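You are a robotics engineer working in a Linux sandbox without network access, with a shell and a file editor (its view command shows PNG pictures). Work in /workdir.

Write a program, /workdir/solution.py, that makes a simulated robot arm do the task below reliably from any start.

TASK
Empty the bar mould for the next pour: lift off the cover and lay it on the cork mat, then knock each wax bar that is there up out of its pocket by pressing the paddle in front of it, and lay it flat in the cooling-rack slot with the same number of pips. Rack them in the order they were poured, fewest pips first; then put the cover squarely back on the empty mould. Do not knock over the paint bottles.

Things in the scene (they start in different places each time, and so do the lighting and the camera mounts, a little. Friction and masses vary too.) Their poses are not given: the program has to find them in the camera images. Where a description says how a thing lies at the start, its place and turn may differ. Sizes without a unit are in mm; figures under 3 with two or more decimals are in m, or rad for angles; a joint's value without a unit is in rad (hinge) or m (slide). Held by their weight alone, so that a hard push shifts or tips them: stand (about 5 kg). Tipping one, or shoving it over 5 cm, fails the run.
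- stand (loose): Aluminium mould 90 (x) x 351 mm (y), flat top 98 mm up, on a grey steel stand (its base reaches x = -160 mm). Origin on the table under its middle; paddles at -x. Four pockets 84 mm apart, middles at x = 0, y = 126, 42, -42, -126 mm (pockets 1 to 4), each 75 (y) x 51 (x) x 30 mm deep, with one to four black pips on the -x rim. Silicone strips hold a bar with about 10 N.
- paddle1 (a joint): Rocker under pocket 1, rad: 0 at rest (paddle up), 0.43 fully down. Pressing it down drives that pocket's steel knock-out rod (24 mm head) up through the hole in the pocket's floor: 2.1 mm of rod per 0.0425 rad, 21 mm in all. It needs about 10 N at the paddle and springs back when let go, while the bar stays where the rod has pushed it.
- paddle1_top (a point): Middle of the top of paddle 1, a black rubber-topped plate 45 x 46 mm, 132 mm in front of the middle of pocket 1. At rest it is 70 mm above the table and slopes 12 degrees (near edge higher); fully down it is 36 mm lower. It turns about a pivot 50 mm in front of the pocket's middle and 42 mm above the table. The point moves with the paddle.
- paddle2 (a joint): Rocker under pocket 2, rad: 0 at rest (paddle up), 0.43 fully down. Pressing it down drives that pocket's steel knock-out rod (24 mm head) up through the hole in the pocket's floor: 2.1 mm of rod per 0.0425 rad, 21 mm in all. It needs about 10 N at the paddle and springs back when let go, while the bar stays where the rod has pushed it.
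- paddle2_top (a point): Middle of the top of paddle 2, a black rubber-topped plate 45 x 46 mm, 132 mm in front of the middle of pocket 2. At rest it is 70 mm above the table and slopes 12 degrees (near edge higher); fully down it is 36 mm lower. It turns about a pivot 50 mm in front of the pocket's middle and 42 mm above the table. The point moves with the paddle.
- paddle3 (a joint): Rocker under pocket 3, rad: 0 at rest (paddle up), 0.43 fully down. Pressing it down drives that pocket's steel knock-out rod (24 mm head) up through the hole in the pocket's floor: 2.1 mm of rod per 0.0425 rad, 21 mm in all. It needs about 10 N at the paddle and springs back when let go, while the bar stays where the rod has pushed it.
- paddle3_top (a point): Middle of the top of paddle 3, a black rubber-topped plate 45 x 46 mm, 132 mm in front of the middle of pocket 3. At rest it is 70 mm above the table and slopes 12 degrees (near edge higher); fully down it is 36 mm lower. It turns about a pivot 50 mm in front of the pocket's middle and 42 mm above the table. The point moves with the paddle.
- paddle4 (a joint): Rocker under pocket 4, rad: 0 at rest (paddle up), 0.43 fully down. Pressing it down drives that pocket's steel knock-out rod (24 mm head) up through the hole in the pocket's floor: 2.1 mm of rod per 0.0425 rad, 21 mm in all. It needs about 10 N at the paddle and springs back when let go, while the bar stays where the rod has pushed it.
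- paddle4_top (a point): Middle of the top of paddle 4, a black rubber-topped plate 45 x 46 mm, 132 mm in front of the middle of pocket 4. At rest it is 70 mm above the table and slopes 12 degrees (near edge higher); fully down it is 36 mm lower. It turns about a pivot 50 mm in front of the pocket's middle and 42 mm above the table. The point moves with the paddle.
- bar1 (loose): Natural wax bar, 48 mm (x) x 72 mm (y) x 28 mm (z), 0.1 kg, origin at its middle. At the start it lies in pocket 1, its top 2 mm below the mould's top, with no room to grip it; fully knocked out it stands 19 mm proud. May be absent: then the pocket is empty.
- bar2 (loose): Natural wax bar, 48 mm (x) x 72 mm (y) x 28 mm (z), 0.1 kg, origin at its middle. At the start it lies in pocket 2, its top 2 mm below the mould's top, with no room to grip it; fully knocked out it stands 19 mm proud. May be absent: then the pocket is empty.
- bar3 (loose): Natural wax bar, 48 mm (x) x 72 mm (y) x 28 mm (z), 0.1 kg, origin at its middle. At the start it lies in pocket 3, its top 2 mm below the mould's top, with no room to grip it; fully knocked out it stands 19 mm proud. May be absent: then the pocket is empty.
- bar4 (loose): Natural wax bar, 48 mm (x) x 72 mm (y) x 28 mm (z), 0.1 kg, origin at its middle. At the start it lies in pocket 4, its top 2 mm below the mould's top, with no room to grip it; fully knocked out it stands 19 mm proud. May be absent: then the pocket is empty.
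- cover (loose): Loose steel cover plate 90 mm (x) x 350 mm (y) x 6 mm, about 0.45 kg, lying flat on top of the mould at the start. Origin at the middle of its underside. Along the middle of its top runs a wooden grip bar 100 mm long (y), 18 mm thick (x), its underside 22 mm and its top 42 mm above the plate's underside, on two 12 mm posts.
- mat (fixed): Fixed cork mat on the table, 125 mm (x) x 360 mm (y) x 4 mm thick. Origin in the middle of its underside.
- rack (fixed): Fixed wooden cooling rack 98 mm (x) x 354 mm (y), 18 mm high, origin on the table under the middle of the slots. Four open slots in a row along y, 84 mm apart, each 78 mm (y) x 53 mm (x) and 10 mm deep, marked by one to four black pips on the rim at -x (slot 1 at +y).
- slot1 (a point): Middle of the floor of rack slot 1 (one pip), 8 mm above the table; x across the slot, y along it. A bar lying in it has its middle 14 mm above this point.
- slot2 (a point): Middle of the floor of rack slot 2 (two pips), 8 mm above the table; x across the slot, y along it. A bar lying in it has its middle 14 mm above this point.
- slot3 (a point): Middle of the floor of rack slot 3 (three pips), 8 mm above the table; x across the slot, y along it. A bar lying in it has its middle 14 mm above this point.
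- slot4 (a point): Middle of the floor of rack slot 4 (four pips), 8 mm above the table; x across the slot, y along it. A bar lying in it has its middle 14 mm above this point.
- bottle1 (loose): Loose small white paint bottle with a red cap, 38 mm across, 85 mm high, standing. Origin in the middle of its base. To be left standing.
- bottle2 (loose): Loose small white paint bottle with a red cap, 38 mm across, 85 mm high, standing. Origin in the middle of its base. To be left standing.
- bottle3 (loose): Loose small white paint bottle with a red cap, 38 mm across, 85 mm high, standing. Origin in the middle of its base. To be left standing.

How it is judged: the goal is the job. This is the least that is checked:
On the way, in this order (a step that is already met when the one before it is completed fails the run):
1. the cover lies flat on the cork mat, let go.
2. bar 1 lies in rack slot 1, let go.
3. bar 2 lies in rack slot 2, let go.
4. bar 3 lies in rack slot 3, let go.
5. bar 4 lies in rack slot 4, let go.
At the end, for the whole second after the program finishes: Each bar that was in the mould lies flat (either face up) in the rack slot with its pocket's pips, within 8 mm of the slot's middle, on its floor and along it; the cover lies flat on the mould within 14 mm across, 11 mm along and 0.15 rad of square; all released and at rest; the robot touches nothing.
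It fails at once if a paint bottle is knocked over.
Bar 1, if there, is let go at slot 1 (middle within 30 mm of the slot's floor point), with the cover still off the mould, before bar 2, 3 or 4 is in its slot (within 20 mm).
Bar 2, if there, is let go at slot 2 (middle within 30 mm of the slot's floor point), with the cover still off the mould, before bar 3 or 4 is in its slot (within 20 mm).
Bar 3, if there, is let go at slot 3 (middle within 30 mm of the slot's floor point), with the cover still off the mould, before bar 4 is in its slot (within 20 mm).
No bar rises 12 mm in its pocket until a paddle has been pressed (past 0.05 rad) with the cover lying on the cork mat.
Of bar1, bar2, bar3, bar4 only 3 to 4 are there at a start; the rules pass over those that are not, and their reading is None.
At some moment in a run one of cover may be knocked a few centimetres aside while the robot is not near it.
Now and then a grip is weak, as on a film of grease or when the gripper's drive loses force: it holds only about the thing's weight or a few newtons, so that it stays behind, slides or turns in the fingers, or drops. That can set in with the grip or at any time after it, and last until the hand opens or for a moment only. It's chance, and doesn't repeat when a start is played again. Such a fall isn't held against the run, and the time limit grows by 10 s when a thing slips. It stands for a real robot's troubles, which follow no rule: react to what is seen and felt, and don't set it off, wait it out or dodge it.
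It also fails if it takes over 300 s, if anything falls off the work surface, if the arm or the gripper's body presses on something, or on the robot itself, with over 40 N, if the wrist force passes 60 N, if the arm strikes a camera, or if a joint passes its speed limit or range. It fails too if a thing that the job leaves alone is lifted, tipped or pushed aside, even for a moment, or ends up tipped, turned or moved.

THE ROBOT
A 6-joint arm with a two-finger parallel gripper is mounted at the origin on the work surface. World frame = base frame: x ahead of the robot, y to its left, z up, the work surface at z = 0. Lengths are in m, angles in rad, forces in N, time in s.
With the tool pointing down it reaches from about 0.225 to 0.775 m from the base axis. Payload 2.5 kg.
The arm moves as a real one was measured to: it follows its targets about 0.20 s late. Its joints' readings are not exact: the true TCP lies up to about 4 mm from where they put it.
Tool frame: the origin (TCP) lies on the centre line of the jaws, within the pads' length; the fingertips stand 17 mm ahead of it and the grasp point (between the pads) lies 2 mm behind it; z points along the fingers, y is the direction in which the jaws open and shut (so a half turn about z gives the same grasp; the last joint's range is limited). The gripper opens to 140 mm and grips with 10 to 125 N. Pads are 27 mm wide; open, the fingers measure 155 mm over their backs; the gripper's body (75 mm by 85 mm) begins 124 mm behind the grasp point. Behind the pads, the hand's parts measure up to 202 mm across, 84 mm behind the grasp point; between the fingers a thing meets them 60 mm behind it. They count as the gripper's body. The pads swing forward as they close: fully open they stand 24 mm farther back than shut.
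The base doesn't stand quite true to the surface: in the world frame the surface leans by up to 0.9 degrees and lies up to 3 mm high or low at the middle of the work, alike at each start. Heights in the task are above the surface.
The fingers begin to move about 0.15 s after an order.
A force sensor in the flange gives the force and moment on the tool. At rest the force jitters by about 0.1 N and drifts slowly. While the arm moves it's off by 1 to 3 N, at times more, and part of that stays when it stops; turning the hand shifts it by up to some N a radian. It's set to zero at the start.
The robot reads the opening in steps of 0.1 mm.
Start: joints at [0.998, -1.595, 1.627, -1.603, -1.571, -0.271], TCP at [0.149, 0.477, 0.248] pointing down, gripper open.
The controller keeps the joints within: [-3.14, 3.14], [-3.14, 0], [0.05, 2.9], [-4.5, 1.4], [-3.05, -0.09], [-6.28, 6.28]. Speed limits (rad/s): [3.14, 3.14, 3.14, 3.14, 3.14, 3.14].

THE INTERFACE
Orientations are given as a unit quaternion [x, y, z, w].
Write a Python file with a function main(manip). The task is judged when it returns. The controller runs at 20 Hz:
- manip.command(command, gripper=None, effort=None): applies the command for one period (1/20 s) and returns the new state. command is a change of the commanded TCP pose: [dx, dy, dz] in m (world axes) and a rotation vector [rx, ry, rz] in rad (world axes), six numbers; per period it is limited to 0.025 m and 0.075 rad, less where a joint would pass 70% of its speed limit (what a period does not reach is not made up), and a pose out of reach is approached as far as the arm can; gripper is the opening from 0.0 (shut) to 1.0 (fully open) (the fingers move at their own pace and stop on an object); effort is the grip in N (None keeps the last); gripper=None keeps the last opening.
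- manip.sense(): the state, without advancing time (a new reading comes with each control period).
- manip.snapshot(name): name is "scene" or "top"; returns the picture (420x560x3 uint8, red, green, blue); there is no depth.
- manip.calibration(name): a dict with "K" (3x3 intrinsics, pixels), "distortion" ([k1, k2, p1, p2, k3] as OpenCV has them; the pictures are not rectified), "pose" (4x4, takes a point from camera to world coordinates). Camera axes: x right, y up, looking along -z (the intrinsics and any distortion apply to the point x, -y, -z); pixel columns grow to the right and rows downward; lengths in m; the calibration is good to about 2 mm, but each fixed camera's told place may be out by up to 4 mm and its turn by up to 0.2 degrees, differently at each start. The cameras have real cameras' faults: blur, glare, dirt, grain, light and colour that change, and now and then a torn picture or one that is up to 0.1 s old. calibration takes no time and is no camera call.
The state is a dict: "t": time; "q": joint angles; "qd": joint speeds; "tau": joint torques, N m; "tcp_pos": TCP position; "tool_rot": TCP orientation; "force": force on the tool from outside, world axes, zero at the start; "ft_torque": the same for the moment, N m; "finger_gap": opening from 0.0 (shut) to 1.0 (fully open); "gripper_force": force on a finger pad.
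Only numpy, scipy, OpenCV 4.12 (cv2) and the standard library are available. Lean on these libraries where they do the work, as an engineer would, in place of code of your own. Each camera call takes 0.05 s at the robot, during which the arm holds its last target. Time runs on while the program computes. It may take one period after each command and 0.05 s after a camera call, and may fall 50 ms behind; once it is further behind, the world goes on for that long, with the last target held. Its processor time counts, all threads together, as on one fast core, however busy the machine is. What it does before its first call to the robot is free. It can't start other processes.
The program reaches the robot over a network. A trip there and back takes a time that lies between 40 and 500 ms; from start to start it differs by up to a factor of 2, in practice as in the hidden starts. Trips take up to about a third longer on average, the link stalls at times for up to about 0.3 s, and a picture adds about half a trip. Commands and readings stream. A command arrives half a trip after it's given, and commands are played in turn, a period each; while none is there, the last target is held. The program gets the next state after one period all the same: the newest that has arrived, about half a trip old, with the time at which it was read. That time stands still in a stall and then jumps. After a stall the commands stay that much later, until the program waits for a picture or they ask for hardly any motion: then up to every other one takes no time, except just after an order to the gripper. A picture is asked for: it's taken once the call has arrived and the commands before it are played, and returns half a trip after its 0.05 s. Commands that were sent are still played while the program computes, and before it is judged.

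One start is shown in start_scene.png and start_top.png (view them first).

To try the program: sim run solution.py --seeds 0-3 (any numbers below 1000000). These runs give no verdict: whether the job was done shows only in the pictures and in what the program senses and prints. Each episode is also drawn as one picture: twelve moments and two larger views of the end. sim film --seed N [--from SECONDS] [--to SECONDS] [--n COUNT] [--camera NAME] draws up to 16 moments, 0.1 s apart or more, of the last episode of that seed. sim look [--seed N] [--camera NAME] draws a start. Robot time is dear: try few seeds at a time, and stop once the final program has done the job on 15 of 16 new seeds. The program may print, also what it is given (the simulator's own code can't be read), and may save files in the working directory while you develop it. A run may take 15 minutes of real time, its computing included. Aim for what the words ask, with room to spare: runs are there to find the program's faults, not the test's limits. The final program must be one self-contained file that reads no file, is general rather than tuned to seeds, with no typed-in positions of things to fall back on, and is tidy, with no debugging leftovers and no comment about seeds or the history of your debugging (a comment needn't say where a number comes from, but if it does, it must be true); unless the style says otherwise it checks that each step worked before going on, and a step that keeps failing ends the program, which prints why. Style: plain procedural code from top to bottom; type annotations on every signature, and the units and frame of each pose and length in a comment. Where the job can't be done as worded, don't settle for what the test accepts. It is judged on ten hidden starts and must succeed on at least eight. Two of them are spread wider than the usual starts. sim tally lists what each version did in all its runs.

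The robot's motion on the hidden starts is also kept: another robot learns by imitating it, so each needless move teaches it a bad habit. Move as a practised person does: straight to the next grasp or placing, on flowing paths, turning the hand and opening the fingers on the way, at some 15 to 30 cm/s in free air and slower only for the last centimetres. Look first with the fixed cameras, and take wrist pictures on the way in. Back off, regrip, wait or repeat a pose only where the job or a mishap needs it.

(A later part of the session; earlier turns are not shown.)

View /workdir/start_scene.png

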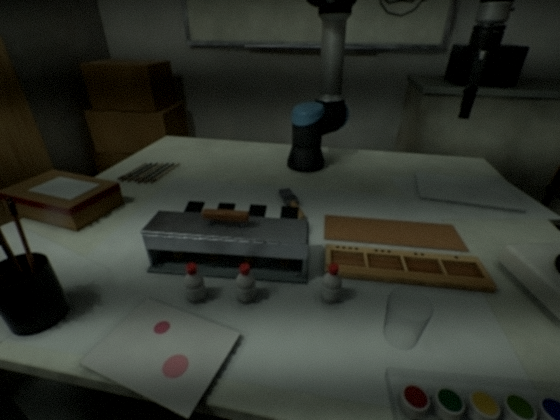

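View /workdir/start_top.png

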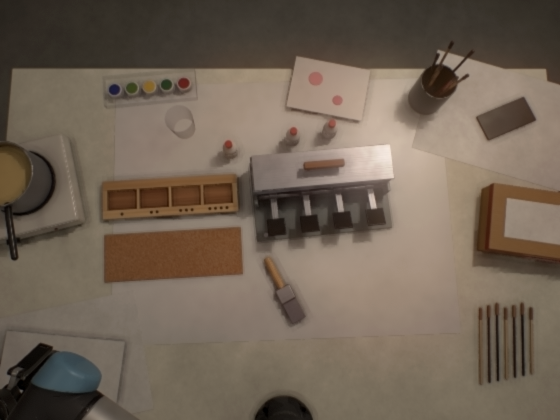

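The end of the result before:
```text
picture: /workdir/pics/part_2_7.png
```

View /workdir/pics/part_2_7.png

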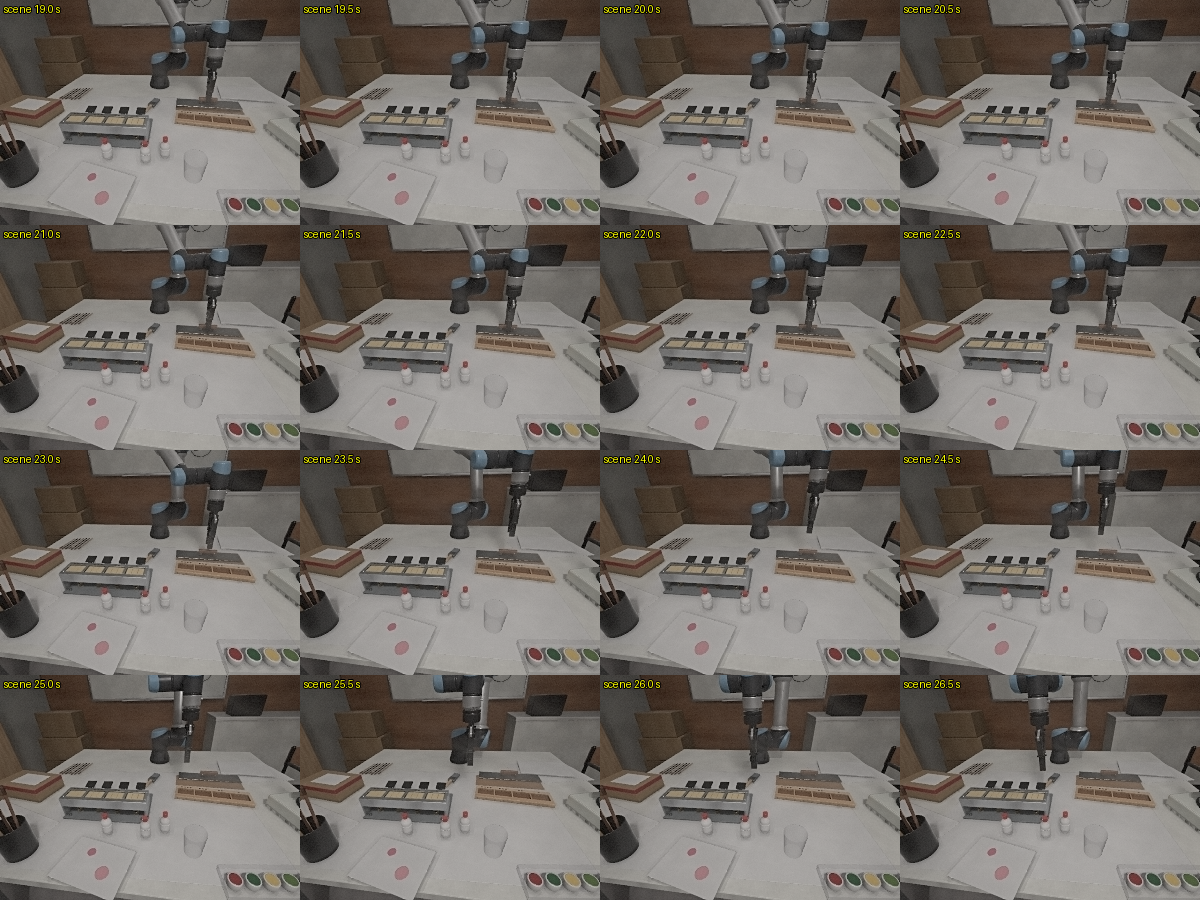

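```bash
cd /workdir; cat > solution.py <<'E'
"""Empty the wax-bar mould: cover to the mat, bars to the rack in order, cover back on.

Units are m, rad, N and s. A pose is a 4x4 matrix that takes a thing's own frame to the
world (robot base) frame. Things are found by fitting their outlines in the two fixed
cameras. The lean of the table and the errors of the camera mounts are estimated as the
job goes on, from where the cameras disagree and from what the hand touches.
"""
from dataclasses import dataclass, field
from typing import Any, Callable, NamedTuple, Optional, Sequence

import cv2
import numpy as np
from scipy.optimize import approx_fprime, least_squares
from scipy.spatial.transform import Rotation

cv2.setNumThreads(1)
Array = np.ndarray

# The things: m, each in its own frame.
ROW = (0.126, 0.042, -0.042, -0.126)  # y of pockets and slots 1 to 4
MOULD_TOP = 0.098
MAT_TOP = 0.004
RACK_TOP = 0.018
SLOT_FLOOR = 0.008
PADDLE_X = -0.132
PADDLE_TOP = 0.070
BAR = (0.048, 0.072, 0.028)  # size of a bar lying flat: across the jaws, along, up
BAR_ON_SIDE = (0.028, 0.072, 0.048)
BAR_ON_END = (0.048, 0.028, 0.072)
BAR_PROUD = 0.103  # z of a knocked-out bar's middle, mould frame
HANDLE_WIDTH = 0.018

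# The hand: m, N, s.
PERIOD = 0.05
FULL_GAP = 0.140
GRIP = 10.0  # light, so that a held thing slides in the pads before it is pressed hard
HAND_DOWN = np.array([[0., 1, 0, 0], [1, 0, 0, 0], [0, 0, -1, 0], [0, 0, 0, 1]])  # jaws along a thing's x
COVER_GRASP = 0.036  # TCP above the cover's underside
BAR_GRASP = 0.0015  # TCP above a bar's top, which puts 14 mm of the pads on it
PADDLE_DOWN = 0.051  # TCP above the table when the shut fingers hold a paddle at its stop
SENSOR_TO_BAR = 0.37  # force sensor to the underside of a held bar, along the tool
CRUISE = 0.170  # TCP above the table in transit: the load clears the mould and the bottles
FAST, SLOW, CREEP = 0.28, 0.08, 0.025  # m/s
ACCEL = 0.9  # m/s^2
TRIES = 5

# Spread of the set-up errors: table height (m) and two slopes, then for each camera
# its place (m, world) and its turn (rad, world).
ERROR_SPREAD = np.array([0.003, 0.01, 0.01] + 2 * ([0.003] * 3 + [0.002] * 3))
ERROR_INDEX = {"top": 3, "scene": 9}
WORK_MIDDLE = np.array([0.5, 0.0])  # m, world: middle of the arm's working area
WORK_HALF = (0.25, 0.42)  # m, world: its half size in x and y
BRIGHT, WARM, WAXY = 0, 1, 2  # channels of a view


class JobFailed(Exception):
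    """A step kept failing."""


class Part(NamedTuple):
    corners: Array  # m, the thing's frame; the outline is their convex hull
    channel: int
    sign: int  # +1: the channel is higher inside the outline, -1: lower, 0: either


class View(NamedTuple):
    name: str
    matrix: Array  # intrinsics, pixels
    pose: Array  # camera in the world
    channels: Array  # rectified picture as BRIGHT, WARM, WAXY


class Sighting(NamedTuple):
    """A level thing as pixels, so that its pose follows later corrections of the set-up."""
    name: str  # camera
    pixels: Array  # of two marks on the thing's y axis
    mark_height: float  # m, marks above the thing's origin
    height: float  # m, origin above the table


class Touch(NamedTuple):
    pose: Array  # TCP in the world
    force: Array  # N, world axes
    torque: Array  # N m, world axes, about the sensor


@dataclass
class Rig:
    manip: Any
    cameras: dict
    target: Array  # commanded TCP pose in the world
    states: list  # the readings so far, newest last
    error: Array = field(default_factory=lambda: np.zeros(len(ERROR_SPREAD)))
    covariance: Array = field(default_factory=lambda: np.diag(ERROR_SPREAD ** 2))


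@dataclass
class Site:
    rack: Sighting
    mat: Sighting
    mould: Sighting
    cover: Array  # last known pose in the world
    bars: dict = field(default_factory=dict)  # pocket index -> last known pose of the bar's middle, world
    wax: Optional[Array] = None  # the bars' channel values in the top view


# ---------------------------------------------------------------- geometry

def frame(x: float = 0.0, y: float = 0.0, z: float = 0.0, turn: Sequence[float] = (0, 0, 0)) -> Array:
    """Pose from a position (m) and a rotation vector (rad)."""
    pose = np.eye(4)
    pose[:3, :3] = Rotation.from_rotvec(turn).as_matrix()
    pose[:3, 3] = x, y, z
    return pose


def apply(pose: Array, points: Any) -> Array:
    """Points (m) of a pose's own frame, in its parent frame."""
    return np.asarray(points) @ pose[:3, :3].T + pose[:3, 3]


def relative(base: Array, pose: Array) -> tuple[Array, Array]:
    """Position (m) and rotation vector (rad) of a world pose in the frame of another."""
    local = np.linalg.inv(base) @ pose
    return local[:3, 3], Rotation.from_matrix(local[:3, :3]).as_rotvec()


def moved(pose: Array, shift: Any) -> Array:
    """A world pose moved by a vector (m, world axes)."""
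    result = pose.copy()
    result[:3, 3] += shift
    return result


def yaw_of(pose: Array) -> float:
    """Heading (rad, world) of a pose's x axis."""
    return float(np.arctan2(pose[1, 0], pose[0, 0]))


def table_z(error: Array, point: Array) -> float:
    """World z (m) of the table under a world point."""
    return float(error[0] + error[1:3] @ (point[:2] - WORK_MIDDLE))


def height_of(error: Array, pose: Array) -> float:
    """Height (m) of a world pose above the table."""
    return pose[2, 3] - table_z(error, pose[:3, 3])


def level_pose(error: Array, point: Array, height: float, yaw: float) -> Array:
    """World pose parallel to the table, a height (m) above it, at a world point's x and y."""
    lean = frame(point[0], point[1], table_z(error, point) + height, (error[2], -error[1], 0))
    return lean @ frame(turn=(0, 0, yaw))


def box(middle: Sequence[float], size: Sequence[float], slope: float = 0.0) -> Array:
    """Corners (m, the thing's frame) of a box that falls by a slope along x."""
    corners = np.array([[i, j, k] for i in (-.5, .5) for j in (-.5, .5) for k in (-.5, .5)]) * size
    corners[:, 2] -= slope * corners[:, 0]
    return corners + middle


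RACK = [Part(box((0, y, RACK_TOP), (0.053, 0.078, 0)), BRIGHT, -1) for y in ROW]
RACK += [Part(box((0, 0, RACK_TOP / 2), (0.098, 0.354, RACK_TOP)), WARM, 1)]
MAT = [Part(box((0, 0, MAT_TOP / 2), (0.125, 0.360, MAT_TOP)), WARM, 1)]
PADDLES = [Part(box((PADDLE_X, y, PADDLE_TOP), (0.044, 0.046, 0), 0.21), BRIGHT, -1) for y in ROW]
HANDLE = [Part(box((0, 0, 0.032), (HANDLE_WIDTH, 0.100, 0.020)), WARM, 1)]
PLATE = box((0, 0, 0.003), (0.090, 0.350, 0.006))
COVER = HANDLE + [Part(PLATE, BRIGHT, 0), Part(PLATE, WARM, -1)]


# ---------------------------------------------------------------- seeing

def camera_pose(rig: Rig, name: str, error: Array) -> Array:
    """A camera's world pose, corrected by its part of the set-up errors."""
    told, own = np.asarray(rig.cameras[name]["pose"]), error[ERROR_INDEX[name]:][:6]
    pose = moved(told, own[:3])
    pose[:3, :3] = Rotation.from_rotvec(own[3:]).as_matrix() @ told[:3, :3]
    return pose


def look(rig: Rig, names: Sequence[str] = ("top", "scene")) -> list[View]:
    """Take pictures, balanced on the table, which fills most of their middle."""
    views = []
    for name, picture in [(name, rig.manip.snapshot(name)) for name in names]:
        matrix = np.asarray(rig.cameras[name]["K"])
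        rgb = cv2.undistort(picture, matrix, np.asarray(rig.cameras[name]["distortion"])).astype(np.float32)
        rgb /= np.percentile(rgb[110:330:4, 100:460:4].reshape(-1, 3), 60, axis=0).astype(np.float32) + 1
        red, green, blue = cv2.split(rgb)
        light = (red + green + blue) / 3 + 0.15
        channels = cv2.merge([np.log(light), (red - blue) / light, (2 * green - red - blue) / light])
        views.append(View(name, matrix, camera_pose(rig, name, rig.error), channels))
    return views


def project(view: View, points: Array) -> Array:
    """Pixels of world points (m)."""
    local = (points - view.pose[:3, 3]) @ view.pose[:3, :3] * (1, -1, -1)
    return local[..., :2] / local[..., 2:] * np.diag(view.matrix)[:2] + view.matrix[:2, 2]


def sample(view: View, pixels: Array) -> Array:
    """A view's channels on a two-dimensional array of pixels."""
    return cv2.remap(view.channels, pixels.astype(np.float32), None, cv2.INTER_CUBIC,
                     borderMode=cv2.BORDER_REPLICATE)


def cast(rig: Rig, name: str, pixels: Array, height: float, error: Array) -> Array:
    """World points (m) where the rays of some pixels are a height (m) above the table."""
    matrix, pose = np.asarray(rig.cameras[name]["K"]), camera_pose(rig, name, error)
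    flat = (pixels - matrix[:2, 2]) / np.diag(matrix)[:2]
    rays = np.column_stack([flat[:, 0], -flat[:, 1], -np.ones(len(flat))]) @ pose[:3, :3].T
    reach = (height - height_of(error, pose)) / (rays[:, 2] - rays[:, :2] @ error[1:3])
    return pose[:3, 3] + reach[:, None] * rays


def sight(rig: Rig, view: View, pose: Array, mark_height: float) -> Sighting:
    """Record a level world pose by two marks at the height (m, own frame) of its features."""
    marks = apply(pose, [(0, ROW[0], mark_height), (0, ROW[-1], mark_height)])
    return Sighting(view.name, project(view, marks), mark_height, height_of(rig.error, pose))


def locate(rig: Rig, seen: Sighting, error: Optional[Array] = None) -> Array:
    """World pose of a sighted thing, given the set-up errors (by default the best known)."""
    error = rig.error if error is None else error
    height = seen.height + seen.mark_height
    left, right = cast(rig, seen.name, seen.pixels, height, error)
    yaw = np.arctan2(right[0] - left[0], left[1] - right[1])
    return level_pose(error, (left + right) / 2, height, yaw) @ frame(z=-seen.mark_height)


def search(rig: Rig, views: list[View], model: list[Part], middle: Array, half: Sequence[float],
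           height: float, yaws: Array) -> tuple[Array, float]:
    """Rough level world pose of a model, a height above the table, within middle +- half
    (m, world), and its score: the correlation of its edges with plan views of the pictures."""
    cell = 0.005
    parts = [part for part in model if part.sign]
    groups: dict = {}
    for part in parts:
        low, high = part.corners.min(0), part.corners.max(0)
        group = groups.setdefault((round(float(high[2] + low[2]) / 2, 3), part.channel), [])
        for axis in (0, 1):
            for edge, inward in ((low, 1), (high, -1)):
                along = np.arange(low[1 - axis] + cell / 2, high[1 - axis], cell)
                rows = np.zeros((len(along), 2, 2))  # place on the edge, direction of the gradient
                rows[:, 0, axis], rows[:, 0, 1 - axis], rows[:, 1, axis] = edge[axis], along, inward * part.sign
                group.extend(rows)
    turned = [{key: np.array(rows) @ frame(turn=(0, 0, yaw))[:2, :2].T for key, rows in groups.items()}
              for yaw in yaws]
    pad = np.ceil(np.max([abs(rows[:, 0]).max(0) for one in turned for rows in one.values()], 0) / cell).astype(int)
    span = np.ceil(np.array(half) / cell).astype(int)
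    grid = cell * np.dstack(np.mgrid[-span[0] - pad[0]:span[0] + pad[0] + 1,
                                     -span[1] - pad[1]:span[1] + pad[1] + 1, 0:1][..., 0])
    slopes = {}
    for z, channel in groups:
        points = apply(level_pose(rig.error, middle, height + z, 0.0), grid)
        slopes[z, channel] = 0
        for view in views:
            plan = np.ascontiguousarray(sample(view, project(view, points))[..., channel])
            slope = np.dstack([cv2.Sobel(plan, -1, 0, 1), cv2.Sobel(plan, -1, 1, 0)])
            slopes[z, channel] += slope / (np.linalg.norm(slope, axis=2, keepdims=True) + 0.5) / len(views)
    best = (-np.inf, middle, 0.0)
    for yaw, one in zip(yaws, turned):
        score = 0
        for key, rows in one.items():
            template = np.zeros((*(2 * pad + 1), 2), np.float32)
            np.add.at(template, tuple((np.round(rows[:, 0] / cell).astype(int) + pad).T), rows[:, 1])
            score += cv2.matchTemplate(slopes[key], template, cv2.TM_CCORR)
        if score.max() > best[0]:
            best = (score.max(), middle[:2] + cell * (np.unravel_index(score.argmax(), score.shape) - span), yaw)
    return level_pose(rig.error, best[1], height, best[2]), best[0] / sum(map(len, groups.values()))


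def find_edges(view: View, pose: Array, model: list[Part], reach: float) -> tuple[Array, ...]:
    """Look within a reach (pixels) for the outline of a model at a world pose. For each sample:
    its point (m, own frame), outward normal, channel, distance to the edge (pixels), weight."""
    rows = []
    for part in model:
        pixels = project(view, apply(pose, part.corners))
        hull = cv2.convexHull(pixels.astype(np.float32), returnPoints=False)[:, 0]
        for a, b in zip(hull, np.roll(hull, -1)):
            side = pixels[b] - pixels[a]
            length = np.hypot(*side)
            if length > 5:
                normal = np.array([side[1], -side[0]]) / length
                normal *= np.sign(normal @ (pixels[a] - pixels.mean(0)))
                share = np.linspace(2 / length, 1 - 2 / length, max(2, int(length / 3)))[:, None]
                points = part.corners[a] + share * (part.corners[b] - part.corners[a])
                rows.append(np.hstack([points, np.tile([*normal, part.channel, part.sign], (len(points), 1))]))
    table = np.vstack(rows)
    points, normals, channel, sign = table[:, :3], table[:, 3:5], table[:, 5].astype(int), table[:, 6:]
    index, steps = np.arange(len(table)), np.arange(-reach - 1, reach + 1.1, 0.5)
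    lines = project(view, apply(pose, points))[:, None] + steps[:, None] * normals[:, None]
    sideways = (normals[:, ::-1] * (1, -1))[:, None]
    profile = np.mean([sample(view, lines + k * sideways)[index, :, channel] for k in (-1, 0, 1)], 0)
    fall = profile[:, :-4] - profile[:, 4:]
    fall = np.where(sign == 0, abs(fall), sign * fall)
    peak = np.clip(fall.argmax(1), 1, fall.shape[1] - 2)
    before, top, after = (fall[index, peak + k] for k in (-1, 0, 1))
    found = (top >= before) & (top >= after) & (top > 0.03)
    distance = steps[peak + 2] + 0.25 * (before - after) / np.minimum(before - 2 * top + after, -1e-6)
    return points, normals, channel, np.where(found, distance, 0), np.where(found, np.minimum(top / 0.12, 1), 0)


def refine(views: list[View], pose: Array, model: list[Part], free: Sequence[int] = (0, 1, 5)) -> Array:
    """Fit a model's world pose to the edges, over some of x, y, z, rx, ry, rz of its own frame.
    Blur swells or shrinks an outline, so each channel of each view has that as a further unknown."""
    units = np.diag([0.003] * 3 + [0.03] * 3)[list(free)]  # m and rad: steps of about a pixel
    nudges = [frame(*unit[:3], unit[3:]) for unit in 0.01 * units]
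    for reach in (4, 3, 2):
        prior = np.diag([0.2] * len(units) + [1.5] * (3 * len(views)))
        rows, wanted = [prior], [np.zeros(len(prior))]
        for i, view in enumerate(views):
            points, normals, channel, distance, weight = find_edges(view, pose, model, reach)
            pixels = project(view, apply(pose, points))
            motion = [100 * ((project(view, apply(pose @ n, points)) - pixels) * normals).sum(1) for n in nudges]
            swell = np.eye(3 * len(views))[3 * i + channel]
            rows.append(weight[:, None] * np.column_stack([*motion, swell]))
            wanted.append(weight * distance)
        matrix, vector = np.vstack(rows), np.concatenate(wanted)
        fit = least_squares(lambda v: matrix @ v - vector, np.linalg.lstsq(matrix, vector)[0], lambda v: matrix.copy(),
                            loss="cauchy", f_scale=reach / 4, max_nfev=8)
        change = fit.x[:len(units)] @ units
        pose = pose @ frame(*change[:3], change[3:])
    return pose


def support(view: View, pose: Array, model: list[Part]) -> float:
    """The share of a model's outline, at a world pose, that shows in a view."""
    *_, distance, weight = find_edges(view, pose, model, 3)
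    return float(np.mean(weight * (abs(distance) < 1.6)))


def face_colour(view: View, pose: Array) -> Array:
    """Median channels over the middle of the top of a flat bar with a given world pose."""
    grid = np.dstack(np.mgrid[-0.016:0.016:7j, -0.028:0.028:11j, 0:1][..., 0]) + (0, 0, BAR[2] / 2)
    return np.median(sample(view, project(view, apply(pose, grid))).reshape(-1, 3), axis=0)


# ---------------------------------------------------------------- learning the set-up errors

def learn(rig: Rig, misfit: Callable[[Array], Any], spread: Any) -> None:
    """Kalman update of the set-up errors from a misfit (m) that should be zero within a spread.
    An implausible misfit, as after a slip or a knock, is ignored."""
    value = np.atleast_1d(misfit(rig.error))
    slope = np.atleast_2d(approx_fprime(rig.error, misfit, 1e-5))
    inverse = np.linalg.inv(slope @ rig.covariance @ slope.T + np.eye(len(value)) * np.square(spread))
    if value @ inverse @ value < 12 + 2 * len(value):
        gain = rig.covariance @ slope.T @ inverse
        rig.error = rig.error - gain @ value
        rig.covariance = rig.covariance - gain @ slope @ rig.covariance


def sight_in_both(rig: Rig, views: list[View], pose: Array, model: list[Part], mark_height: float) -> Sighting:
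    """Sight a level thing near a world pose from above, and learn from how the scene view differs."""
    pose = level_pose(rig.error, pose[:3, 3], 0.0, yaw_of(pose))
    top, scene = (view._replace(pose=camera_pose(rig, view.name, rig.error)) for view in views)
    pose = refine([top], pose, model)
    other = refine([scene], refine([scene], pose, model), model)
    first, second = sight(rig, top, pose, mark_height), sight(rig, scene, other, mark_height)

    def disagreement(error: Array) -> Array:
        shift, turn = relative(locate(rig, first, error), locate(rig, second, error))
        return np.array([shift[0], shift[1], turn[2] * ROW[0]])

    if support(scene, other, model) > 0.5:
        learn(rig, disagreement, (0.002, 0.001, 0.0006))
    return first


# ---------------------------------------------------------------- finding the things

def survey(rig: Rig) -> Site:
    """Find the rack, the mat, the mould and its cover before the arm moves."""
    yaws = np.arange(-0.6, 0.61, 0.05)
    for _ in range(TRIES):
        views = look(rig)
        top = views[0]
        poses = [refine([top], search(rig, [top], model, WORK_MIDDLE, WORK_HALF, 0.0, yaws)[0], model)
                 for model in (RACK, MAT, PADDLES)]
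        if min(support(top, pose, model) for pose, model in zip(poses, (RACK, MAT, PADDLES))) < 0.45:
            continue
        rack = sight_in_both(rig, views, poses[0], RACK, RACK_TOP)
        mat = sight_in_both(rig, views, poses[1], MAT, MAT_TOP)
        top = top._replace(pose=camera_pose(rig, "top", rig.error))
        mould = refine([top], level_pose(rig.error, poses[2][:3, 3], 0.0, yaw_of(poses[2])), PADDLES)
        cover = track_cover(rig, [top], mould @ frame(z=MOULD_TOP))
        if cover is not None:
            return Site(rack, mat, sight(rig, top, mould, PADDLE_TOP), cover)
    raise JobFailed("could not find the rack, the mat, the mould and its cover")


def track_cover(rig: Rig, views: list[View], last: Array) -> Optional[Array]:
    """World pose of the cover lying level within some centimetres of a pose, if it shows there."""
    yaws = yaw_of(last) + np.arange(-0.4, 0.41, 0.08)
    pose, _ = search(rig, views, HANDLE, last[:3, 3], (0.1, 0.1), height_of(rig.error, last), yaws)
    pose = refine(views, refine(views, pose, HANDLE), COVER)
    return pose if max(support(view, pose, HANDLE) for view in views) > 0.7 else None


def find_cover(rig: Rig, near: Array) -> Array:
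    """Clear the view and find the world pose of a cover that fell or slid near a world point (m)."""
    stand_clear(rig, near)
    for _ in range(TRIES):
        views = look(rig)
        fits = []
        for height in np.arange(0.0, 0.11, 0.02):
            pose, _ = search(rig, views, HANDLE, near, (0.16, 0.16), height, np.arange(-0.9, 0.91, 0.15))
            pose = refine(views, refine(views, pose, HANDLE, (0, 1, 2, 3, 5)), COVER, range(6))
            fits.append((sum(support(view, pose, model) for view in views for model in (HANDLE, COVER[1:2])), pose))
        pose = max(fits, key=lambda fit: fit[0])[1]
        if support(views[0], pose, HANDLE) > 0.6:
            return pose
    raise JobFailed("lost sight of the cover")


def find_bars(rig: Rig, site: Site) -> None:
    """See which pockets of the open mould hold a bar, and fix the mould's pose by the bars."""
    for _ in range(TRIES):
        views = look(rig)
        mould = locate(rig, site.mould)
        poses = [mould @ frame(0, y, MOULD_TOP - 0.002 - BAR[2] / 2) for y in ROW]
        colours = np.array([[face_colour(view, pose) for pose in poses] for view in views])
        warmth = colours[..., WARM] - colours[..., WARM].min(1, keepdims=True).clip(max=0.0)
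        filled = np.flatnonzero((warmth / warmth.max(1, keepdims=True)).max(0) > 0.45)
        if len(filled) >= 3 and colours[0, :, WARM].max() > 0.1:
            model = [Part(box((0, ROW[k], MOULD_TOP - 0.002), (*BAR[:2], 0)), WARM, 1) for k in filled]
            site.mould = sight_in_both(rig, views, mould, model, MOULD_TOP - 0.002)
            site.bars = {int(k): poses[k] for k in filled}
            site.wax = np.median(colours[0, filled], axis=0)
            return
    raise JobFailed("could not make out the bars in the mould")


def bar_model(size: Sequence[float]) -> list[Part]:
    """A bar of a size (m) about its middle: a waxy outline and a top that is bright."""
    return [Part(box((0, 0, 0), size), WAXY, 1), Part(box((0, 0, size[2] / 2), (*size[:2], 0)), BRIGHT, 0)]


def silhouette(view: View, pose: Array, size: Sequence[float]) -> Array:
    """Mask of the pixels covered by a box of a size (m) at a world pose."""
    hull = cv2.convexHull(project(view, apply(pose, box((0, 0, 0), size))).astype(np.float32))
    return cv2.fillConvexPoly(np.zeros(view.channels.shape[:2], np.uint8), hull.round().astype(np.int32), 1) > 0


def wax_mask(view: View, site: Site, k: int) -> Array:
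    """Mask of the wax-coloured pixels that belong to no bar but, perhaps, bar k."""
    smooth = cv2.GaussianBlur(view.channels, (0, 0), 1.2)
    mask = (smooth[..., WAXY] > 0.5 * site.wax[WAXY]) & (smooth[..., WARM] > 0.4 * site.wax[WARM])
    for other, pose in site.bars.items():
        if other != k:
            mask &= ~silhouette(view, pose, np.add(BAR, 0.004))
    return mask


def find_bar(rig: Rig, site: Site, k: int, near: Array) -> tuple[Array, Sequence[float]]:
    """Clear the view and find bar k near a world point (m): its middle's world pose, its size as it lies."""
    stand_clear(rig, near)
    for _ in range(TRIES):
        views = look(rig)
        masks = [wax_mask(view, site, k) for view in views]
        blobs = cv2.morphologyEx(masks[0].astype(np.uint8), cv2.MORPH_OPEN, np.ones((5, 5), np.uint8))
        _, labels, stats, middles = cv2.connectedComponentsWithStats(blobs)
        close = np.linalg.norm(cast(rig, "top", middles[1:], 0.05, rig.error)[:, :2] - near[:2], axis=1) < 0.22
        areas = stats[1:, cv2.CC_STAT_AREA] * close
        if areas.max(initial=0) < 120:
            continue
        blob = cv2.findNonZero((labels == areas.argmax() + 1).astype(np.uint8))
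        corners = cv2.boxPoints(cv2.minAreaRect(blob)).astype(float)
        fits = []
        for height in np.arange(0.015, 0.14, 0.02):
            outline = cast(rig, "top", corners, height, rig.error)
            side = max(outline[1] - outline[0], outline[2] - outline[1], key=np.linalg.norm)
            for size, quarter in ((BAR, 0), (BAR_ON_SIDE, 0), (BAR_ON_END, 0), (BAR_ON_END, 1)):
                yaw = (np.arctan2(side[1], side[0]) + quarter * np.pi / 2) % np.pi - np.pi / 2
                pose = level_pose(rig.error, outline.mean(0), height, yaw)
                fits.append((bar_score(views, masks, pose, size), pose, size))
        fits = [(refine(views, pose, bar_model(size), range(6)), size)
                for _, pose, size in sorted(fits, key=lambda fit: -fit[0])[:6]]
        return max(fits, key=lambda fit: bar_score(views, masks, *fit) + support(views[0], fit[0], bar_model(fit[1])) / 2)
    raise JobFailed(f"lost sight of bar {k + 1}")


def bar_score(views: list[View], masks: list[Array], pose: Array, size: Sequence[float]) -> float:
    """How well a bar of a size (m) at a world pose explains the wax around it: overlap summed over the views."""
    score = 0.0
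    for view, mask in zip(views, masks):
        inside, around = silhouette(view, pose, size), silhouette(view, pose, (0.1, 0.1, 0.08))
        score += np.count_nonzero(inside & mask) / max(np.count_nonzero(inside | around & mask), 1)
    return score


def slot_pose(rig: Rig, site: Site, k: int, error: Optional[Array] = None) -> Array:
    """World pose of the middle of a bar lying in slot k."""
    return locate(rig, site.rack, error) @ frame(0, ROW[k], SLOT_FLOOR + BAR[2] / 2)


def is_seated(rig: Rig, site: Site, k: int, pose: Array) -> bool:
    """Whether a flat bar at a world pose lies on the floor of slot k."""
    shift, turn = relative(slot_pose(rig, site, k), pose)
    return bool(np.all(abs(shift) < (0.0045, 0.005, 0.0035)) and np.all(abs(turn) < (0.09, 0.14, 0.12)))


def shows_seated(rig: Rig, site: Site, k: int, views: list[View]) -> bool:
    """Whether pictures, of which the arm may block one, show bar k lying in its slot."""
    slot, model = slot_pose(rig, site, k), bar_model(BAR)
    views = [view for view in views if np.mean(wax_mask(view, site, k)[silhouette(view, slot, BAR)]) > 0.6]
    if not views:
        return False
    site.bars[k] = refine(views, slot, model, range(6) if len(views) > 1 else (0, 1, 3, 5))
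    return is_seated(rig, site, k, site.bars[k])


# ---------------------------------------------------------------- moving

def hand_pose(state: dict) -> Array:
    """The TCP's world pose in a reading."""
    return frame(*state["tcp_pos"], Rotation.from_quat(state["tool_rot"]).as_rotvec())


def gap(rig: Rig) -> float:
    """The newest opening of the fingers (m)."""
    return rig.states[-1]["finger_gap"] * FULL_GAP


def step(rig: Rig, pose: Array, opening: Optional[float] = None) -> dict:
    """Command a TCP world pose, and perhaps an opening (m), for one period."""
    turn = Rotation.from_matrix(pose[:3, :3] @ rig.target[:3, :3].T).as_rotvec()
    change = [*(pose[:3, 3] - rig.target[:3, 3]), *turn]
    order = {} if opening is None else {"gripper": opening / FULL_GAP, "effort": GRIP}
    rig.states.append(rig.manip.command(change, **order))
    rig.target = pose
    return rig.states[-1]


def plan_path(start: Array, legs: list[tuple[Array, float]]) -> list[tuple[Array, int]]:
    """A smooth path through legs of (TCP world pose, speed in m/s), the corners between two fast legs
    rounded: for each period, the pose and the index of its leg."""
    arm = 0.22  # m: a turn counts as the path of a point this far from its axis
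    knots = np.array([[*pose[:3, 3], *arm * relative(start, pose)[1]] for pose in [start] + [leg[0] for leg in legs]])
    lengths = np.linalg.norm(np.diff(knots, axis=0), axis=1)
    kept = np.flatnonzero(lengths > 1e-4)
    if not len(kept):
        return []
    speeds = [legs[i][1] for i in kept]
    rounded = [False] + [a == b == FAST for a, b in zip(speeds, speeds[1:])] + [False]
    cuts = [(knots[i + 1] - knots[i]) * min(0.08 / lengths[i], 1 / max(rounded[n] + rounded[n + 1], 1))
            for n, i in enumerate(kept)]
    share = np.linspace(0, 1, 41)[1:, None]
    points, leg_of = [knots[:1]], [kept[0]]
    for n, i in enumerate(kept):
        begin, end = knots[i] + rounded[n] * cuts[n], knots[i + 1] - rounded[n + 1] * cuts[n]
        if np.linalg.norm(end - begin) > 1e-6:
            points.append(begin + share * (end - begin))
            leg_of += [i] * len(share)
        if rounded[n + 1]:
            points.append(knots[i + 1] - (1 - share) ** 2 * cuts[n] + share ** 2 * cuts[n + 1])
            leg_of += [i] * (len(share) // 2) + [kept[n + 1]] * (len(share) // 2)
    points = np.vstack(points)
    strides = np.diff(points, axis=0)
    stride = np.linalg.norm(strides, axis=1)
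    bend = np.linalg.norm(np.diff(strides / stride[:, None], axis=0), axis=1) / np.maximum(stride[1:], stride[:-1])
    speed = np.minimum([legs[i][1] for i in leg_of], np.r_[0, np.sqrt(1.5 * ACCEL / (bend + 1e-9)), 0])
    for i in range(len(stride)):
        speed[i + 1] = min(speed[i + 1], np.sqrt(speed[i] ** 2 + 2 * ACCEL * stride[i]))
    for i in reversed(range(len(stride))):
        speed[i] = min(speed[i], np.sqrt(speed[i + 1] ** 2 + 2 * ACCEL * stride[i]))
    times = np.r_[0, np.cumsum(2 * stride / (speed[1:] + speed[:-1]))]
    ticks = np.linspace(0, times[-1], int(np.ceil(times[-1] / PERIOD)) + 1)[1:]
    path = []
    for row, at in zip(np.column_stack([np.interp(ticks, times, axis) for axis in points.T]),
                       np.searchsorted(times, ticks)):
        pose = start @ frame(turn=row[3:] / arm)
        pose[:3, 3] = row[:3]
        path.append((pose, int(leg_of[at])))
    return path


def follow(rig: Rig, legs: list[tuple[Array, float]], opening: Optional[float] = None, from_leg: int = 0,
           held: float = 0.0) -> bool:
    """Move through legs of (TCP world pose, speed), ordering an opening (m) from one leg on.
    Stops and returns False if a thing of width `held` (m) leaves the fingers."""
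    for pose, leg in plan_path(rig.target, legs):
        if leg >= from_leg and opening is not None:
            step(rig, pose, opening)
            opening = None
        else:
            step(rig, pose)
        if gap(rig) < held - 0.006:
            return False
    return True


def at_cruise(rig: Rig, pose: Array) -> Array:
    """A TCP world pose raised to the height of transit."""
    return moved(pose, (0, 0, max(CRUISE - height_of(rig.error, pose), 0.0)))


def backed(pose: Array, distance: float) -> Array:
    """A TCP world pose drawn back along the fingers by a distance (m)."""
    return pose @ frame(z=-distance)


def travel(rig: Rig, goal: Array, rise: float = 0.0, sink: float = 0.0, opening: Optional[float] = None,
           held: float = 0.0) -> bool:
    """Up, across and down to a TCP world pose in one arc, slow and straight for the first `rise` and the
    last `sink` (m). The fingers go to an opening (m) once up. False if a thing of width `held` (m) is lost."""
    out, over = backed(rig.target, rise), backed(goal, sink)
    legs = [(out, SLOW), (at_cruise(rig, out), FAST), (at_cruise(rig, over), FAST), (over, FAST), (goal, SLOW)]
    if np.linalg.norm(over[:2, 3] - out[:2, 3]) < 0.015 and over[2, 3] < out[2, 3]:
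        legs[1] = legs[2] = (out, FAST)
    return follow(rig, legs, opening, 2, held)


def stand_clear(rig: Rig, point: Array) -> None:
    """Draw the hand back to where the arm hides nothing near a world point (m) from the top camera."""
    spot = np.array([0.30, -0.06] if point[1] > 0 else [0.25, 0.20])  # m, world: beside the arm's own base
    travel(rig, level_pose(rig.error, spot, CRUISE, 0.0) @ HAND_DOWN, rise=0.01)
    feel(rig, rig.target, lead=0.02, within=0.02)


def feel(rig: Rig, goal: Array, threshold: float = 6.0, lead: float = 0.003, within: float = 0.0007,
         idle: Optional[Array] = None) -> Optional[Touch]:
    """Creep straight to a TCP world pose until the hand is pushed up by a threshold (N), or is within a
    distance (m) of it. The command never leads the reported pose by more than `lead` (m), so a late
    reading cannot drive the hand hard into anything. `idle` is the sensor's reading in free air."""
    idle = idle_wrench(rig) if idle is None else idle
    stalled = 0
    for _ in range(400):
        state = rig.states[-1]
        force = state["force"] - idle[:3]
        if force[2] > threshold:
            return Touch(hand_pose(state), force, state["ft_torque"] - idle[3:])
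        if np.linalg.norm(goal[:3, 3] - state["tcp_pos"]) < within:
            return None
        if stalled > 30:  # commands were cut short, as happens at the edge of the arm's reach
            rig.target, stalled = hand_pose(state), 0
        way = goal[:3, 3] - rig.target[:3, 3]
        slack = lead - np.linalg.norm(rig.target[:3, 3] - state["tcp_pos"])
        stride = float(np.clip(slack, 0, min(CREEP * PERIOD, np.linalg.norm(way))))
        stalled = stalled + 1 if stride < 2e-5 else 0
        step(rig, moved(rig.target, way * stride / max(np.linalg.norm(way), 1e-9)))
    raise JobFailed("the arm does not get to where it is sent")


def idle_wrench(rig: Rig) -> Array:
    """Force (N) and moment (N m), world axes, of the last half second, spent in free air."""
    return np.median([[*state["force"], *state["ft_torque"]] for state in rig.states[-10:]], axis=0)


def grip(rig: Rig, width: float) -> bool:
    """Shut the fingers; whether they hold something about a width (m) across."""
    step(rig, rig.target, 0.0)
    for _ in range(40):
        if step(rig, rig.target)["gripper_force"] > 0.7 * GRIP or gap(rig) < width - 0.006:
            break
    return abs(gap(rig) - width) < 0.006


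def release(rig: Rig, opening: float, touch: Optional[Touch] = None) -> None:
    """Take the pressure off a touch and open the fingers to an opening (m)."""
    ease = 0.0 if touch is None else max(touch.pose[2, 3] - rig.target[2, 3], 0.0)
    step(rig, moved(rig.target, (0, 0, ease)), opening)
    for _ in range(4):
        step(rig, rig.target)


def rest(rig: Rig, periods: int) -> None:
    """Hold the target."""
    for _ in range(periods):
        step(rig, rig.target)


# ---------------------------------------------------------------- the cover

def cover_grasp(cover: Array) -> Array:
    """TCP world pose that holds the cover, at a world pose, by its grip bar."""
    return cover @ frame(z=COVER_GRASP) @ HAND_DOWN


def hover_over_cover(rig: Rig, site: Site) -> None:
    """Bring the open hand over the cover's last known place."""
    travel(rig, backed(cover_grasp(site.cover), 0.045), rise=0.01, opening=0.06)


def carry_cover(rig: Rig, site: Site, goal: Array, careful: bool = False) -> Optional[Touch]:
    """Take the cover from its known pose and lay it at a world pose, picking it up again if it slips.
    `careful` feels the way down to it. Returns the touch with which a cover taken at once landed."""
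    for attempt in range(TRIES):
        grasp = cover_grasp(site.cover)
        if careful or attempt:
            travel(rig, backed(grasp, 0.012), sink=0.015, opening=0.06)
            touch = feel(rig, grasp, lead=0.002)
            if touch is not None:
                step(rig, backed(touch.pose, 0.002))
        else:
            travel(rig, grasp, sink=0.02, opening=0.06)
        put = cover_grasp(goal)
        if grip(rig, HANDLE_WIDTH) and travel(rig, backed(put, 0.006), 0.012, 0.012, held=HANDLE_WIDTH):
            touch = feel(rig, backed(put, -0.010))
            if gap(rig) > HANDLE_WIDTH - 0.006:
                release(rig, 0.05, touch)
                site.cover = goal
                return None if attempt else touch
        print("the cover slipped; looking for it")
        where = np.array(rig.states[-1]["tcp_pos"])
        release(rig, 0.05)
        site.cover = find_cover(rig, where)
    raise JobFailed("the cover kept slipping")


def lies_at(pose: Array, goal: Array, shift: Sequence[float], yaw: float) -> bool:
    """Whether the cover's world pose is within x, y, z (m, goal frame) and a yaw (rad) of a goal."""
    offset, turn = relative(goal, pose)
    return bool(np.all(abs(offset) < shift) and abs(turn[2]) < yaw)


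def spot_cover(rig: Rig, site: Site, views: list[View]) -> bool:
    """Update the cover's pose from pictures. If it does not show lying level near its last place,
    stand clear and find it, and return False."""
    pose = track_cover(rig, views, site.cover)
    site.cover = find_cover(rig, site.cover[:3, 3]) if pose is None else pose
    return pose is not None


def uncover(rig: Rig, site: Site) -> None:
    """Lay the cover on the mat and see which bars are there; ends over the first one's paddle."""
    seen = sight(rig, View("top", np.asarray(rig.cameras["top"]["K"]), camera_pose(rig, "top", rig.error), None),
                 site.cover, 0.02)
    hover_over_cover(rig, site)
    now = track_cover(rig, look(rig, ["scene"]), site.cover)
    level = now is not None and lies_at(now, site.cover, (0.015, 0.012, 0.01), 0.2)
    if not level:
        site.cover = find_cover(rig, site.cover[:3, 3])
    for attempt in range(TRIES):
        taken = cover_grasp(site.cover)
        touch = carry_cover(rig, site, locate(rig, site.mat) @ frame(z=MAT_TOP), not level)
        first = attempt == 0 and level and touch is not None
        if first:
            learn(rig, lambda e: height_of(e, taken) - height_of(e, touch.pose) - (MOULD_TOP - MAT_TOP), 0.0008)
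        if not site.bars:
            find_bars(rig, site)
        hover_over_paddle(rig, site, min(site.bars))
        views = look(rig)
        site.cover = locate(rig, site.mat) @ frame(z=MAT_TOP)
        level = spot_cover(rig, site, views[:1] if False else views)
        if lies_at(site.cover, locate(rig, site.mat) @ frame(z=MAT_TOP), (0.015, 0.015, 0.008), 0.1):
            if level and touch is not None:
                laid = sight(rig, views[0], refine(views[:1], site.cover, COVER), 0.02)
                learn(rig, lambda e: relative(touch.pose, locate(rig, laid, e))[0][1], 0.001)
                if first:
                    learn(rig, lambda e: relative(touch.pose, locate(rig, laid, e))[0][0]
                          - relative(taken, locate(rig, seen, e))[0][0], 0.001)
            return
        print("the cover is not squarely on the mat; laying it again")
    raise JobFailed("the cover does not stay on the mat")


def put_cover_back(rig: Rig, site: Site, level: bool) -> None:
    """Lay the cover on the mould, draw back and check that it lies square."""
    for _ in range(TRIES):
        goal = locate(rig, site.mould) @ frame(z=MOULD_TOP)
        carry_cover(rig, site, goal, not level)
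        follow(rig, [(backed(rig.target, 0.015), SLOW), (backed(rig.target, 0.08), FAST)])
        rest(rig, 4)
        level = spot_cover(rig, site, look(rig, ["scene"]))
        if lies_at(site.cover, goal, (0.008, 0.007, 0.006), 0.08):
            return
        print("the cover is not square on the mould; laying it again")
        if level:
            site.cover = find_cover(rig, site.cover[:3, 3])
            if lies_at(site.cover, goal, (0.008, 0.007, 0.006), 0.08):
                return
    raise JobFailed("the cover does not lie square on the mould")


# ---------------------------------------------------------------- the bars

def paddle_pose(rig: Rig, site: Site, k: int) -> Array:
    """TCP world pose that holds paddle k at its stop."""
    return locate(rig, site.mould) @ frame(PADDLE_X, ROW[k], PADDLE_DOWN) @ HAND_DOWN


def hover_over_paddle(rig: Rig, site: Site, k: int) -> None:
    """Bring the shut fingers just over paddle k."""
    travel(rig, backed(paddle_pose(rig, site, k), 0.05), rise=0.012, opening=0.0)


def knock_out(rig: Rig, site: Site, k: int) -> None:
    """Press paddle k until its stop is felt, and ease off."""
    for _ in range(TRIES):
        down = paddle_pose(rig, site, k)
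        at_table = np.r_[1, down[:2, 3] - WORK_MIDDLE]
        doubt = np.sqrt(at_table @ rig.covariance[:3, :3] @ at_table)  # m, of the table's height there
        margin = 0.002 + 2 * doubt
        idle = idle_wrench(rig)
        travel(rig, backed(down, margin), rise=0.012 if gap(rig) > 0.01 else 0.0, sink=0.042 - margin, opening=0.0)
        touch = feel(rig, backed(down, -0.012), threshold=15.0, lead=0.0035, idle=idle)
        if touch is not None and abs(touch.pose[2, 3] - down[2, 3]) < 0.01:
            step(rig, moved(rig.target, (0, 0, touch.pose[2, 3] - rig.target[2, 3])))
            learn(rig, lambda e: height_of(e, touch.pose) - PADDLE_DOWN, 0.001)
            site.bars[k] = locate(rig, site.mould) @ frame(0, ROW[k], BAR_PROUD)
            return
        print(f"paddle {k + 1} did not go down to its stop; pressing again")
        follow(rig, [(backed(down, 0.06), FAST)])
        rest(rig, 12)
    raise JobFailed(f"paddle {k + 1} does not go down to its stop")


def bar_grasp(pose: Array, size: Sequence[float]) -> Array:
    """TCP world pose that holds a bar, of a size (m) and with its middle at a world pose, by its top."""
    return pose @ frame(z=size[2] / 2 + BAR_GRASP) @ HAND_DOWN


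def take_from_pocket(rig: Rig, site: Site, k: int) -> bool:
    """Grip knocked-out bar k. The fingers close gently, and the first to touch shows where the bar is."""
    def bar_at(error: Array) -> Array:
        return locate(rig, site.mould, error) @ frame(0, ROW[k], BAR_PROUD)

    opening = BAR[0] + 0.016
    travel(rig, bar_grasp(bar_at(rig.error), BAR), sink=0.02, opening=opening)
    begun, idle = len(rig.states), idle_wrench(rig)
    for width in np.arange(opening, BAR[0] - 0.002, -0.0014):
        step(rig, rig.target, width)
    if not grip(rig, BAR[0]):
        return False
    states = rig.states[begun:]
    first = next((i for i, state in enumerate(states) if state["gripper_force"] > 0.25), 0)
    before, after = (states[i]["finger_gap"] * FULL_GAP for i in (first - 1, first))
    if first and before - after < 0.003:
        push = (states[-1]["force"] - idle[:3]) @ rig.target[:3, 1]
        offset = max((before + after) / 2 - BAR[0], 0.0) / 2 * np.clip(push, -1, 1)  # m, along the jaws
        learn(rig, lambda e: relative(rig.target, bar_at(e))[0][1] - offset, 0.0007)
    return True


def take_loose(rig: Rig, pose: Array, size: Sequence[float]) -> bool:
    """Feel down to a bar of a size (m), its middle at a world pose, and grip it."""
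    grasp = bar_grasp(pose, size)
    travel(rig, backed(grasp, 0.018), sink=0.01, opening=size[0] + 0.018)
    touch = feel(rig, grasp, lead=0.002)
    if touch is not None:
        step(rig, backed(touch.pose, 0.002))
    return grip(rig, size[0])


def lay_in_slot(rig: Rig, site: Site, k: int) -> bool:
    """Carry the held flat bar to slot k and lower it in, edging it off the rim if it lands there.
    Lets go in any case; True if the bar was felt to reach the slot's floor."""
    down = bar_grasp(slot_pose(rig, site, k), BAR)
    above = RACK_TOP - SLOT_FLOOR + 0.004  # m: TCP over its final place with the bar just clear of the rim
    touch, seated = None, False
    if travel(rig, backed(down, above), rise=0.02, sink=0.012, held=BAR[0]):
        idle = idle_wrench(rig)
        for _ in range(TRIES):
            touch = feel(rig, backed(down, -0.005), idle=idle)
            if touch is None or gap(rig) < BAR[0] - 0.006:
                break
            if touch.pose[2, 3] - down[2, 3] < 0.0045:
                seated = True
                break
            force, torque = down[:3, :3].T @ touch.force, down[:3, :3].T @ touch.torque
            torque -= np.cross((0, 0, SENSOR_TO_BAR), force)
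            lever = np.array([-torque[1], torque[0]]) / force[2]  # m, tool frame: where the bar is borne
            away = -lever / (BAR[1], BAR[0])
            down = down @ frame(*0.003 * away / np.linalg.norm(away))
            print(f"bar {k + 1} met the rim; edging it in")
            follow(rig, [(moved(rig.target, (0, 0, touch.pose[2, 3] + 0.002 - rig.target[2, 3])), SLOW),
                         (moved(down, (0, 0, touch.pose[2, 3] + 0.002 - down[2, 3])), SLOW)])
            for _ in range(30):
                if step(rig, rig.target)["force"][2] - idle[2] < 3:
                    break
            touch = None
    release(rig, BAR[0] + 0.016, touch)
    if seated:
        learn(rig, lambda e: touch.pose[2, 3] - bar_grasp(slot_pose(rig, site, k, e), BAR)[2, 3], 0.0015)
        learn(rig, lambda e: relative(slot_pose(rig, site, k, e), touch.pose)[0][:2], 0.002)
        site.bars[k] = slot_pose(rig, site, k)
    return seated


def tip_over(rig: Rig, site: Site, k: int, size: Sequence[float]) -> None:
    """Lean a held bar that stood on its side or end (size in m) over slot k and let it fall flat."""
    lean = (0, 0.75, 0) if size == BAR_ON_SIDE else (0.6 * np.sign(ROW[k]), 0, 0)
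    leaning = slot_pose(rig, site, k) @ frame(turn=lean)
    lowest = apply(leaning, box((0, 0, 0), size))[:, 2].min()
    rim = slot_pose(rig, site, k)[2, 3] - BAR[2] / 2 + RACK_TOP - SLOT_FLOOR
    travel(rig, bar_grasp(moved(leaning, (0, 0, rim + 0.002 - lowest)), size), 0.02, 0.01, held=size[0])
    release(rig, size[0] + 0.016)
    follow(rig, [(backed(rig.target, 0.035), SLOW)])


def recover_bar(rig: Rig, site: Site, k: int, near: Array) -> None:
    """Find bar k near a world point (m) and handle it until it is seen to lie in its slot."""
    for _ in range(TRIES + 2):
        pose, size = find_bar(rig, site, k, near)
        site.bars[k] = pose
        if size == BAR and is_seated(rig, site, k, pose):
            return
        print(f"bar {k + 1} is not in its slot; taking it again")
        if not take_loose(rig, pose, size):
            release(rig, size[0] + 0.018)
        elif size == BAR:
            lay_in_slot(rig, site, k)
        else:
            tip_over(rig, site, k, size)
        near = np.array(rig.states[-1]["tcp_pos"])
    raise JobFailed(f"bar {k + 1} does not go into its slot")


def rack_bar(rig: Rig, site: Site, k: int) -> None:
    """Move knocked-out bar k from its pocket to its slot."""
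    if not take_from_pocket(rig, site, k):
        release(rig, BAR[0] + 0.016)
    elif lay_in_slot(rig, site, k):
        return
    recover_bar(rig, site, k, np.array(rig.states[-1]["tcp_pos"]))


def confirm_bar(rig: Rig, site: Site, k: int, views: list[View]) -> bool:
    """Check in pictures that bar k lies in its slot; if in doubt, see to it and return False."""
    if shows_seated(rig, site, k, views):
        return True
    recover_bar(rig, site, k, slot_pose(rig, site, k)[:3, 3])
    return False


# ---------------------------------------------------------------- the job

def main(manip: Any) -> None:
    """Do the whole job, or print why it had to stop."""
    state = manip.sense()
    rig = Rig(manip, {name: manip.calibration(name) for name in ERROR_INDEX}, hand_pose(state), [state])
    try:
        site = survey(rig)
        uncover(rig, site)
        order = sorted(site.bars)
        for previous, k in zip([None] + order, order):
            knock_out(rig, site, k)
            if previous is not None:
                views = look(rig)
                pose = track_cover(rig, views, site.cover)
                site.cover = site.cover if pose is None else pose
                confirm_bar(rig, site, previous, views)
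            rack_bar(rig, site, k)
        hover_over_cover(rig, site)
        views = look(rig)
        if not confirm_bar(rig, site, order[-1], views):
            hover_over_cover(rig, site)
            views = look(rig)
        put_cover_back(rig, site, spot_cover(rig, site, views))
        print(f"done: bars {[k + 1 for k in order]} are racked and the cover is back on")
    except JobFailed as reason:
        print(f"stopped: {reason}")
E
cat > dev/mk.py <<'E'
# builds a recording copy of the solution: python dev/mk.py [hook file]
import sys
s=open('/workdir/solution.py').read()
s+='''

import pickle as _pk, time as _tm, builtins as _b
_EV=[]; _LOG=[]; _PICS=[]; _G={}
def _now(): return _LOG[-1][2]['t'] if _LOG else 0
def print(*a): _b.print('%.1f'%_now(),*a)
class _M:
    def __init__(s,m): s.m=m
    def sense(s): return s.m.sense()
    def calibration(s,n): return s.m.calibration(n)
    def snapshot(s,n):
        im=s.m.snapshot(n); _PICS.append((len(_LOG),_now(),n,im,_G['rig'].error.copy(),list(_ST))); return im
    def command(s,c,gripper=None,effort=None):
        c,gripper,effort=_hook(c,gripper,effort)
        st=s.m.command(c,gripper,effort); _LOG.append((_G['rig'].target[:3,3]+c[:3],gripper,st,tuple(_ST))); return st
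def _hook(c,g,e): return c,g,e
_ST=[]
def _wrap(n):
    f=globals()[n]
    def g(*a,**k):
        if a and isinstance(a[0],Rig): _G['rig']=a[0]
        if len(a)>1 and isinstance(a[1],Site): _G['site']=a[1]
        _ST.append(n); t=_now(); c=_tm.process_time()
        try: r=f(*a,**k)
        finally: _ST.pop()
        _EV.append((n,t,_now(),_tm.process_time()-c,tuple(_ST),[x for x in a if isinstance(x,int)],r if n not in('survey',) else None))
        return r
    globals()[n]=g
for _n in 'survey uncover carry_cover hover_over_cover hover_over_paddle knock_out take_from_pocket take_loose lay_in_slot tip_over recover_bar shows_seated track_cover find_cover find_bar find_bars put_cover_back feel grip release travel stand_clear'.split(): _wrap(_n)
_learn=learn
def learn(rig,mis,sp):
    v=np.atleast_1d(mis(rig.error)); e=rig.error; _learn(rig,mis,sp)
    _EV.append(('learn',_now(),_now(),0,tuple(_ST),[],(v,e is not rig.error)))
_seated=is_seated
def is_seated(rig,site,k,pose):
    r=_seated(rig,site,k,pose); _EV.append(('seat',_now(),_now(),0,tuple(_ST),[k],(np.r_[relative(slot_pose(rig,site,k),pose)],r))); return r
_lies=lies_at
def lies_at(p,g,s,y):
    r=_lies(p,g,s,y); _EV.append(('lies',_now(),_now(),0,tuple(_ST),[],(np.r_[relative(g,p)],r))); return r
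_main=main
def _plain(x):
    if isinstance(x,tuple): return tuple(_plain(i) for i in x)
    return x
def main(m):
    cal={n:m.calibration(n) for n in('top','scene')}; i=int(abs(cal['top']['pose'][0,3])*1e7)%100000; _b.print('ID',i)
    try: _main(_M(m))
    finally:
        st=_G.get('site')
        _pk.dump(dict(cal=cal,ev=[_plain(e) for e in _EV],log=_LOG,pics=_PICS,err=_G['rig'].error,site=st and {k:_plain(v) for k,v in st.__dict__.items()}),open('/workdir/data/run%d.pkl'%i,'wb'))
'''
if len(sys.argv)>1: s+=open(sys.argv[1]).read()
open('/workdir/dev/rec.py','w').write(s)
E
cat > dev/t2.py <<'E'
import sys;sys.path.insert(0,'.')
from solution import *
import solution as S,pickle,glob,time
np.set_printoptions(precision=1,suppress=True,linewidth=200)
class M:
    def __init__(s,d): s.d=d;s.n=0
    def snapshot(s,n): s.n+=1;return s.d['im'][n][0]
for f in sorted(glob.glob('data/cap*.pkl')):
    d=pickle.load(open(f,'rb')); rig=Rig(M(d),d['cal'],np.eye(4),[])
    t=time.time(); site=survey(rig); t=time.time()-t
    V=look(rig); m=locate(rig,site.mould)
    sc=track_cover(rig,V[1:],site.cover)
    print(f[8:13],'%.2f'%t,rig.error[:3]*1e3,np.array([support(V[0],locate(rig,s),M_) for s,M_ in((site.rack,RACK),(site.mat,MAT),(site.mould,PADDLES))]+[support(v,site.cover,HANDLE) for v in V])*100,np.r_[relative(m,site.cover)][[0,1,5]]*1e3, None if sc is None else np.r_[relative(site.cover,sc)][[0,1,5]]*1e3)
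E
python dev/t2.py
```

```text
Traceback (most recent call last):
  File "/workdir/dev/t2.py", line 10, in <module>
    t=time.time(); site=survey(rig); t=time.time()-t
                        ~~~~~~^^^^^
  File "/workdir/solution.py", line 390, in survey
    raise JobFailed("could not find the rack, the mat, the mould and its cover")
solution.JobFailed: could not find the rack, the mat, the mould and its cover
```

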